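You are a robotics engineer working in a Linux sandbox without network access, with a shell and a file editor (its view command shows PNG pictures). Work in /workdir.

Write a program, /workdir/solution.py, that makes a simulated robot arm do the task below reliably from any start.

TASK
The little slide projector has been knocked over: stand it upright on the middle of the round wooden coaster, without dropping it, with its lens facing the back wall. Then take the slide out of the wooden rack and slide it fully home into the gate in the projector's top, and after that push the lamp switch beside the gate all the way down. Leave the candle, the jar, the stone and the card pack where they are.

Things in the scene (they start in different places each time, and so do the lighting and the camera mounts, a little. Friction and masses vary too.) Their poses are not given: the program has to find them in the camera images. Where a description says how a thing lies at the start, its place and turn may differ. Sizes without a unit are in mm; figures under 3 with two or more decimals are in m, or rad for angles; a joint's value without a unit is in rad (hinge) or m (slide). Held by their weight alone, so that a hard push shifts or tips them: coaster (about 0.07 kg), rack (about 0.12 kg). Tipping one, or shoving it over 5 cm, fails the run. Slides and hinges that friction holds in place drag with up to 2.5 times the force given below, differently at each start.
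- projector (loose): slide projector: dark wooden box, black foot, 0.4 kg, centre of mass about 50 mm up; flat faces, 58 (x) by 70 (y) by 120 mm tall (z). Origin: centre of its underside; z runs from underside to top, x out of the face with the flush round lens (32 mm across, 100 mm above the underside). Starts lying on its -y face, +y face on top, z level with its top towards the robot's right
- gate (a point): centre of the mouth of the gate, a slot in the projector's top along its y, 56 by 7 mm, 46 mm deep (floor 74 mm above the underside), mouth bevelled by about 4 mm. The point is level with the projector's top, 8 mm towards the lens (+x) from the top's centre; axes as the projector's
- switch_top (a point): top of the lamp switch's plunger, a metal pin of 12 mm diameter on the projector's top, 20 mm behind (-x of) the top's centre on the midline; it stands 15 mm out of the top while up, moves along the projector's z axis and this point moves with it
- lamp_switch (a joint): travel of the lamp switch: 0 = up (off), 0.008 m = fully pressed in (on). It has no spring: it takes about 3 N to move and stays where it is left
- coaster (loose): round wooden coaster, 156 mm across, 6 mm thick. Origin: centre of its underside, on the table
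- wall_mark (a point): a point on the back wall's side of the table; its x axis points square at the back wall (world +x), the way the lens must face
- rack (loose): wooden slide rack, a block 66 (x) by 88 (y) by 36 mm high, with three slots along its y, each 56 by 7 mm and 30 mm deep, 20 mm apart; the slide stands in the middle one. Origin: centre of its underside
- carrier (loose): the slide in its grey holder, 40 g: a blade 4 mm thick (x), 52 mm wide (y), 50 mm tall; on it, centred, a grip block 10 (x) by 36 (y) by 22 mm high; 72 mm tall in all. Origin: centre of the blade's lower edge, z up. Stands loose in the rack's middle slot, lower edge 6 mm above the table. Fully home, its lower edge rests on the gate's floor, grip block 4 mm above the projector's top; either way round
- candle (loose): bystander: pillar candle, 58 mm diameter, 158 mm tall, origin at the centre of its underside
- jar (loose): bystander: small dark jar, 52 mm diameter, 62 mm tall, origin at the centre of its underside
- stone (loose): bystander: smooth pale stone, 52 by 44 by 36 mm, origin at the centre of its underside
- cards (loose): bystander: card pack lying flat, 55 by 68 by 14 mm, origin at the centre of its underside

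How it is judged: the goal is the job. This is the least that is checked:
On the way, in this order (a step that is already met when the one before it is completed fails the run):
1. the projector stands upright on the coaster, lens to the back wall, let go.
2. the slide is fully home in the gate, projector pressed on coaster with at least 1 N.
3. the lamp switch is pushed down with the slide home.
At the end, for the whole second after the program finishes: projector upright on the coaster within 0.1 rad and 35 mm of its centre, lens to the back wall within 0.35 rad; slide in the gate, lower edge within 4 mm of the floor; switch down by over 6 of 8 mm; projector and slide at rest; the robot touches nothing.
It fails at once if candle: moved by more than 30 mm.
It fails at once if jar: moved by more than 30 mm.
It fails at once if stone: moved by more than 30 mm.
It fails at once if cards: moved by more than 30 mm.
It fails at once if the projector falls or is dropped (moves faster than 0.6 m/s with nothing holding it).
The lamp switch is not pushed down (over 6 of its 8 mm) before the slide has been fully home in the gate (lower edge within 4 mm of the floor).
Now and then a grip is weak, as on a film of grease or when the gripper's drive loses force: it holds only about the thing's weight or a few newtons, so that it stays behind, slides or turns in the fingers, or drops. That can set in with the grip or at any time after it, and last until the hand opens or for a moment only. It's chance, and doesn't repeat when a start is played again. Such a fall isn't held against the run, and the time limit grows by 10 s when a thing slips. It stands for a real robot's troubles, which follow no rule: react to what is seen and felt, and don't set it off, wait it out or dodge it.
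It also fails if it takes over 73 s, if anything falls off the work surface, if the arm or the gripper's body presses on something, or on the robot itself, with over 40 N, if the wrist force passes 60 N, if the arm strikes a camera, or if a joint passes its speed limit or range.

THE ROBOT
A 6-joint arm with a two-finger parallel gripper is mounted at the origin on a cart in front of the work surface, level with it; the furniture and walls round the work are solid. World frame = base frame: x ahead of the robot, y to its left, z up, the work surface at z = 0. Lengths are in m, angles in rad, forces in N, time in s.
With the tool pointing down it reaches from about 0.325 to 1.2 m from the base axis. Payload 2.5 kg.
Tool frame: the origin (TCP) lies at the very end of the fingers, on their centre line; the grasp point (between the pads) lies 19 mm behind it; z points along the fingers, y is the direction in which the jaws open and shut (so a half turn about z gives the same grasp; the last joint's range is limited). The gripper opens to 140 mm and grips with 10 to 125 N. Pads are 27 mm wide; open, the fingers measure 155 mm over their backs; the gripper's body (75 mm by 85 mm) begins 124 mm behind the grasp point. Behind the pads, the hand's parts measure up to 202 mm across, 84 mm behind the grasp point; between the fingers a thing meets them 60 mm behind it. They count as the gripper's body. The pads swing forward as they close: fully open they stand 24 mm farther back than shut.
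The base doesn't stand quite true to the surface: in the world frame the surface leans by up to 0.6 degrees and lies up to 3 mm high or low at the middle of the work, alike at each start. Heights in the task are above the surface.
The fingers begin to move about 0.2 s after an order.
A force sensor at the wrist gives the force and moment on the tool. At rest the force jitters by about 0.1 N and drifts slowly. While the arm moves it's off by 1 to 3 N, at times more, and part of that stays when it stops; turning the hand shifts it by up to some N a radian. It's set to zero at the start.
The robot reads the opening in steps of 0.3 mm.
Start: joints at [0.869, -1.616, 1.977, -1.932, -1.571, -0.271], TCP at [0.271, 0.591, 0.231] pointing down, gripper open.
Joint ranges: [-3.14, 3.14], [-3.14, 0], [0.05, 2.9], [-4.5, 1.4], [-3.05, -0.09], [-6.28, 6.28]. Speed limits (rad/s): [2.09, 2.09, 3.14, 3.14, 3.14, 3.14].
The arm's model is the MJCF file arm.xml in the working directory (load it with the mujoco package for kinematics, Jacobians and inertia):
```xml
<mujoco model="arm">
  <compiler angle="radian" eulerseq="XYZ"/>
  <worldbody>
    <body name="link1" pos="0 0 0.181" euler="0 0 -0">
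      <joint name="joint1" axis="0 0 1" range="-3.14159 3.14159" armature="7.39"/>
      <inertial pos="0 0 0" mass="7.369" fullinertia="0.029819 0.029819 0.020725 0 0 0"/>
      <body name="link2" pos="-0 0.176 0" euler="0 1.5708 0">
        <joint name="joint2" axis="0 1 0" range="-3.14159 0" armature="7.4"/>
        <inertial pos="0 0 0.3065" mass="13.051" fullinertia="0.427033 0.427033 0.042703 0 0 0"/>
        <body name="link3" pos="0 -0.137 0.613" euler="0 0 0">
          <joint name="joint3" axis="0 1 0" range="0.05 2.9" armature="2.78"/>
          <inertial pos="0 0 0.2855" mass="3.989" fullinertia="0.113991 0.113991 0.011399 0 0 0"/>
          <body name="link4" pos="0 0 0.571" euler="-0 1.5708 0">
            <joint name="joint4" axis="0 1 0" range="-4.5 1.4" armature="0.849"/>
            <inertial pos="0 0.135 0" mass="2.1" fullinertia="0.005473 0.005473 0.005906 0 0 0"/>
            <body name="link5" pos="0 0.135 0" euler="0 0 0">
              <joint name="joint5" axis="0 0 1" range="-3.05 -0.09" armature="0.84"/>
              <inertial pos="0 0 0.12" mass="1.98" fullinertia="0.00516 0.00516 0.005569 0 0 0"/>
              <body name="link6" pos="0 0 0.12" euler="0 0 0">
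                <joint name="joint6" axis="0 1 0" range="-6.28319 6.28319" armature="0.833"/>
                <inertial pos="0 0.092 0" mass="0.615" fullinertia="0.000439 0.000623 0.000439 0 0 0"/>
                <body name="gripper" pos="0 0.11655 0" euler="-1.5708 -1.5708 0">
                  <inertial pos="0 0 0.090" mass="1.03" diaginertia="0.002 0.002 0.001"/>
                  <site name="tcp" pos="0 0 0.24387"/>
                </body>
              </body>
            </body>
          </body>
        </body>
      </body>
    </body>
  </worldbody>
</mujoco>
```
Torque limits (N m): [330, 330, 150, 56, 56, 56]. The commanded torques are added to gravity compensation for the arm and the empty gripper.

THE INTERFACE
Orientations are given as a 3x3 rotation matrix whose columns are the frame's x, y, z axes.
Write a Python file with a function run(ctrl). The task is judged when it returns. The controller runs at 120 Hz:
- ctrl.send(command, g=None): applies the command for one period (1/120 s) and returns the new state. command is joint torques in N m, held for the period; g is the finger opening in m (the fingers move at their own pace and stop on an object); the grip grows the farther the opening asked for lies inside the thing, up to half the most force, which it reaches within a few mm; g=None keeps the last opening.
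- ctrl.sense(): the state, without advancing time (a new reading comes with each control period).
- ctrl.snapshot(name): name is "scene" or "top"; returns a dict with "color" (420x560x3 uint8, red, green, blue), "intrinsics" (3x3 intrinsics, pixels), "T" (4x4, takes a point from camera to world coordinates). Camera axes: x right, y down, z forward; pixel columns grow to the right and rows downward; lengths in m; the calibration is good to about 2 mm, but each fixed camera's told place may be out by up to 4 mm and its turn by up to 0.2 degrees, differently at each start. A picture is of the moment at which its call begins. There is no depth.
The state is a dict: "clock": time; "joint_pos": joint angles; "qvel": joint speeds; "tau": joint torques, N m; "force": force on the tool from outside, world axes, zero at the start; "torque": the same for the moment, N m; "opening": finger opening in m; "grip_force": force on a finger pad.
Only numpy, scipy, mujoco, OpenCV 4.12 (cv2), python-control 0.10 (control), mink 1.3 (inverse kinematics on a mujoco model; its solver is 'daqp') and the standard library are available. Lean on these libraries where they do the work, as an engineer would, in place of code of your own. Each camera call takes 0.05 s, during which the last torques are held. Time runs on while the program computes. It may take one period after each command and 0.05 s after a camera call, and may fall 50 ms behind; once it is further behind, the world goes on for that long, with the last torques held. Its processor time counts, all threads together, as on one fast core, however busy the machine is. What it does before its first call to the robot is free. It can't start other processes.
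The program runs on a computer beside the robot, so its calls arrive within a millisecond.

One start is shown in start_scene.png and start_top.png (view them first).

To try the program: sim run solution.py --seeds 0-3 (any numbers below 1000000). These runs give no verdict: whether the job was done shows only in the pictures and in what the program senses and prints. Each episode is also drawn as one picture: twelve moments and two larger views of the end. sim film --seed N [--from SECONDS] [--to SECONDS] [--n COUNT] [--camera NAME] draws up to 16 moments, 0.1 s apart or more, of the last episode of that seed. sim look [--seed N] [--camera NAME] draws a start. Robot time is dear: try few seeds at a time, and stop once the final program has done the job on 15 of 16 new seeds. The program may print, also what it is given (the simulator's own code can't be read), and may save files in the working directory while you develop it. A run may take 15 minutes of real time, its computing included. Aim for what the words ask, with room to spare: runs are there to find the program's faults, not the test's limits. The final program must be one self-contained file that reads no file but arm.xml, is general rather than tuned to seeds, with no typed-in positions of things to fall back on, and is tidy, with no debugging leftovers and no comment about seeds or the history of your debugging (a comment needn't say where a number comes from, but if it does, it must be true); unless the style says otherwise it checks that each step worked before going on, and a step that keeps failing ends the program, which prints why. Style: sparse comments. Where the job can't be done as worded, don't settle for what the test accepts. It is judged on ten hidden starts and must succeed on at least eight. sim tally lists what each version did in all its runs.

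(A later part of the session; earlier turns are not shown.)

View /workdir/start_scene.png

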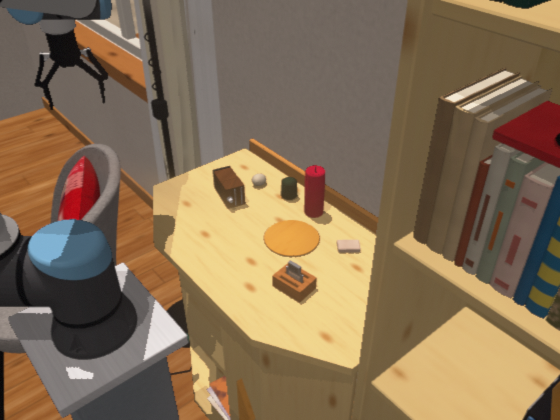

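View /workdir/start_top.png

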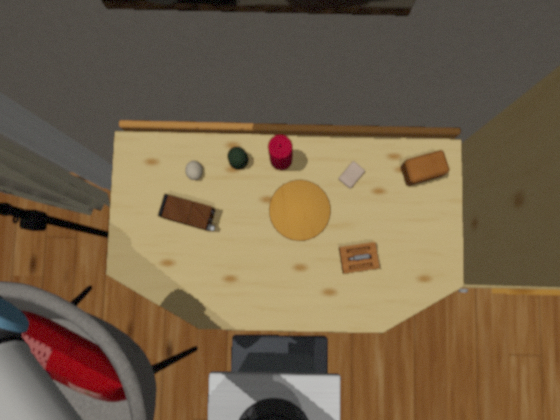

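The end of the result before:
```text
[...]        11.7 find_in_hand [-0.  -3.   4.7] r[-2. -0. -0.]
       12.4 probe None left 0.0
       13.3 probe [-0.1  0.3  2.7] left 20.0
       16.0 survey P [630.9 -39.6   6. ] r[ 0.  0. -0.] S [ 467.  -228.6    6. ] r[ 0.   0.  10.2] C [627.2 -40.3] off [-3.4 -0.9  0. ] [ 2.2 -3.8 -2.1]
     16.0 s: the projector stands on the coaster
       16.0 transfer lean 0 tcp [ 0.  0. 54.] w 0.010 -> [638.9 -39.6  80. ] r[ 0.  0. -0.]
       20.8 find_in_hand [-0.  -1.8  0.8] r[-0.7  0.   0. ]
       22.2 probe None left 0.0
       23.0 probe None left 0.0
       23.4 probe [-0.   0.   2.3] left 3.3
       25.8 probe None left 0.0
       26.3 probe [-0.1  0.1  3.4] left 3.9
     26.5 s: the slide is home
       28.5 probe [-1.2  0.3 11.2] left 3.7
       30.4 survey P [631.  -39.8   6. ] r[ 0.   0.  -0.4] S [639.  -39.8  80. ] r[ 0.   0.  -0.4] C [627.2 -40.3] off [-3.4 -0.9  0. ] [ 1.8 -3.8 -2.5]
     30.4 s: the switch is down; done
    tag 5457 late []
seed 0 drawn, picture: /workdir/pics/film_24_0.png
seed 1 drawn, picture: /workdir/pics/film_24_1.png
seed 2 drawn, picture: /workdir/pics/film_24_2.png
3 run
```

```bash
cd /workdir; cat > src/fault.py <<'E'

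def drop_at(t0):
    CTX['g']=lambda g: .03 if t0<LOG[-1][0]<t0+.3 else g
if FAULT.startswith('drop'):
    _cs=Job.carry_slide
    def cs(self,*a):
        if 'g' not in CTX: drop_at(LOG[-1][0]+float(FAULT[4:]))
        return _cs(self,*a)
    Job.carry_slide=cs
if FAULT.startswith('jam') or FAULT.startswith('turn'):
    _ins=Job.insert; _cg=Job.check_grasp
    def ins(self,start,grasp,home,ob):
        first='j' not in CTX; CTX['j']=1
        if first:
            if FAULT[0]=='j': Job.check_grasp=lambda *a:None
            grasp=grasp._replace(pose=(about((0,0,.01),turn(X,.38)) if FAULT[0]=='j' else about((0,0,.065),turn(X,.3))@shift(z=.005))@grasp.pose)
        try: return _ins(self,start,grasp,home,ob)
        finally: Job.check_grasp=_cg
    Job.insert=ins
if FAULT.startswith('pose'):
    _r=Job.run
    def r(self):
        self.survey()
        _t=Planner.transfer
        T=eval(FAULT[4:])
        Planner.transfer=lambda s,start,goals,*a:_t(s,start,[T],*a)
        for _ in range(3):
            self.move_projector()
            if norm(rotvec(self.projector@inv(T)))<.2: break
        Planner.transfer=_t
        print('---- placed',ps(T)); _r(self)
    Job.run=r
E
cat > fault.sh <<'E'
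cd /workdir; (cat dev.py; echo "FAULT='$1'"; cat src/fault.py) > devf.py; sim run devf.py --seeds $2 | grep -v "probe None"
E
sh fault.sh drop0.5 3; sh fault.sh drop1.3 5
```

```text
seed 3: ran (28.87 s)
  peaks (forces smoothed over 0.04 s; joint_speed as a share of its limit): {'wrist_N': 12.83, 'joint_speed': 0.71}
  printed:
       0.6 survey P [479.8 156.1  35. ] r[90.  2.  2.] S [ 508.4 -364.4    6. ] r[ 0.   0.  -1.3] C [ 477.4 -176. ] off [0. 0. 0.] [ 1.1 -1.4 -0.6]
       0.6 transfer lean 45 tcp [  0.  -13.4  66.6] w 0.058 -> [ 477.4 -176.     6. ] r[0. 0. 0.]
       7.8 find_in_hand [-0.  -0.1 -4.8] r[ 1.3 -0.  -0. ]
       9.2 probe [0.3 0.4 2.3] left 25.0
       11.7 survey P [ 477.5 -176.1    6. ] r[0. 0. 0.] S [ 507.4 -361.3    6. ] r[ 0.   0.  -1.3] C [ 476.5 -172.9] off [-0.9  3.1  0. ] [-0.3  0.3  0. ]
     11.7 s: the projector stands on the coaster
       11.7 transfer lean 0 tcp [ 0.  0. 54.] w 0.010 -> [ 485.5 -176.1   80. ] r[0. 0. 0.]
       17.0 find_in_hand [-0.  35.8 46.6] r[43.5  0.  -0. ]
     17.0 s: putting the slide in: it slipped out of the fingers
       19.3 survey P [ 477.4 -176.3    6. ] r[0.  0.  0.3] S [ 485.4 -176.2   80. ] r[0.  0.  0.3] C [ 476.5 -172.9] off [-0.9  3.1  0. ] [-0.7  0.5 -0.1]
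       22.9 probe [-0.1  0.3  4.1] left 3.9
     23.2 s: the slide is home
       25.1 probe [-1.8  1.5 11.3] left 3.8
       27.3 survey P [ 477.8 -176.5    6. ] r[0.  0.  0.1] S [ 485.8 -176.5   80. ] r[0.  0.  0.1] C [ 479.  -175.5] off [-0.9  3.1  0. ] [-0.6  0.4 -0.1]
     27.3 s: the switch is down; done
    tag 0913 late []
seed 3 drawn, picture: /workdir/pics/film_25_3.png
1 run
seed 5: ran (29.9 s)
  peaks (forces smoothed over 0.04 s; joint_speed as a share of its limit): {'wrist_N': 12.39, 'joint_speed': 0.7}
  printed:
       0.6 survey P [487.6 325.8  35. ] r[89.8 -7.1 -7.1] S [ 399.8 -253.8    6. ] r[0.  0.  9.7] C [ 581.9 -191.9] off [0. 0. 0.] [ 0.4 -0.3  0. ]
       0.7 transfer lean 54 tcp [  0.  -11.6  46.6] w 0.058 -> [ 581.9 -191.9    6. ] r[0. 0. 0.]
       7.7 find_in_hand [ 0.   2.2 -1.4] r[ 0.7 -0.   0. ]
       9.3 probe [0.2 0.3 2.7] left 21.7
       12.2 survey P [ 582.  -192.1    6. ] r[ 0.  0. -0.] S [ 400.9 -254.6    6. ] r[0.  0.  9.6] C [ 583.  -192.7] off [ 1.1 -0.8  0. ] [-0.2 -0.5 -0.7]
     12.2 s: the projector stands on the coaster
       12.2 transfer lean 0 tcp [ 0.  0. 54.] w 0.010 -> [ 590.  -192.1   80. ] r[ 0.  0. -0.]
       17.6 find_in_hand [-0.  44.  75.2] r[45.8  0.  -0. ]
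     17.6 s: putting the slide in: it slipped out of the fingers
       20.0 survey P [ 581.8 -192.     6. ] r[0. 0. 0.] S [ 589.8 -191.9   80. ] r[0. 0. 0.] C [ 583.  -192.7] off [ 1.1 -0.8  0. ] [-0.4 -0.4 -0.8]
       23.8 probe [-0.2 -0.3  3.8] left 3.9
     24.0 s: the slide is home
       26.0 probe [-1.5  0.7 11.2] left 3.8
       28.3 survey P [ 582.2 -192.1    6. ] r[0.  0.  0.3] S [ 590.2 -192.1   80. ] r[0.  0.  0.3] C [ 583.  -192.7] off [ 1.1 -0.8  0. ] [-0.6 -0.3 -0.9]
     28.3 s: the switch is down; done
    tag 6511 late []
seed 5 drawn, picture: /workdir/pics/film_26_5.png
1 run
```

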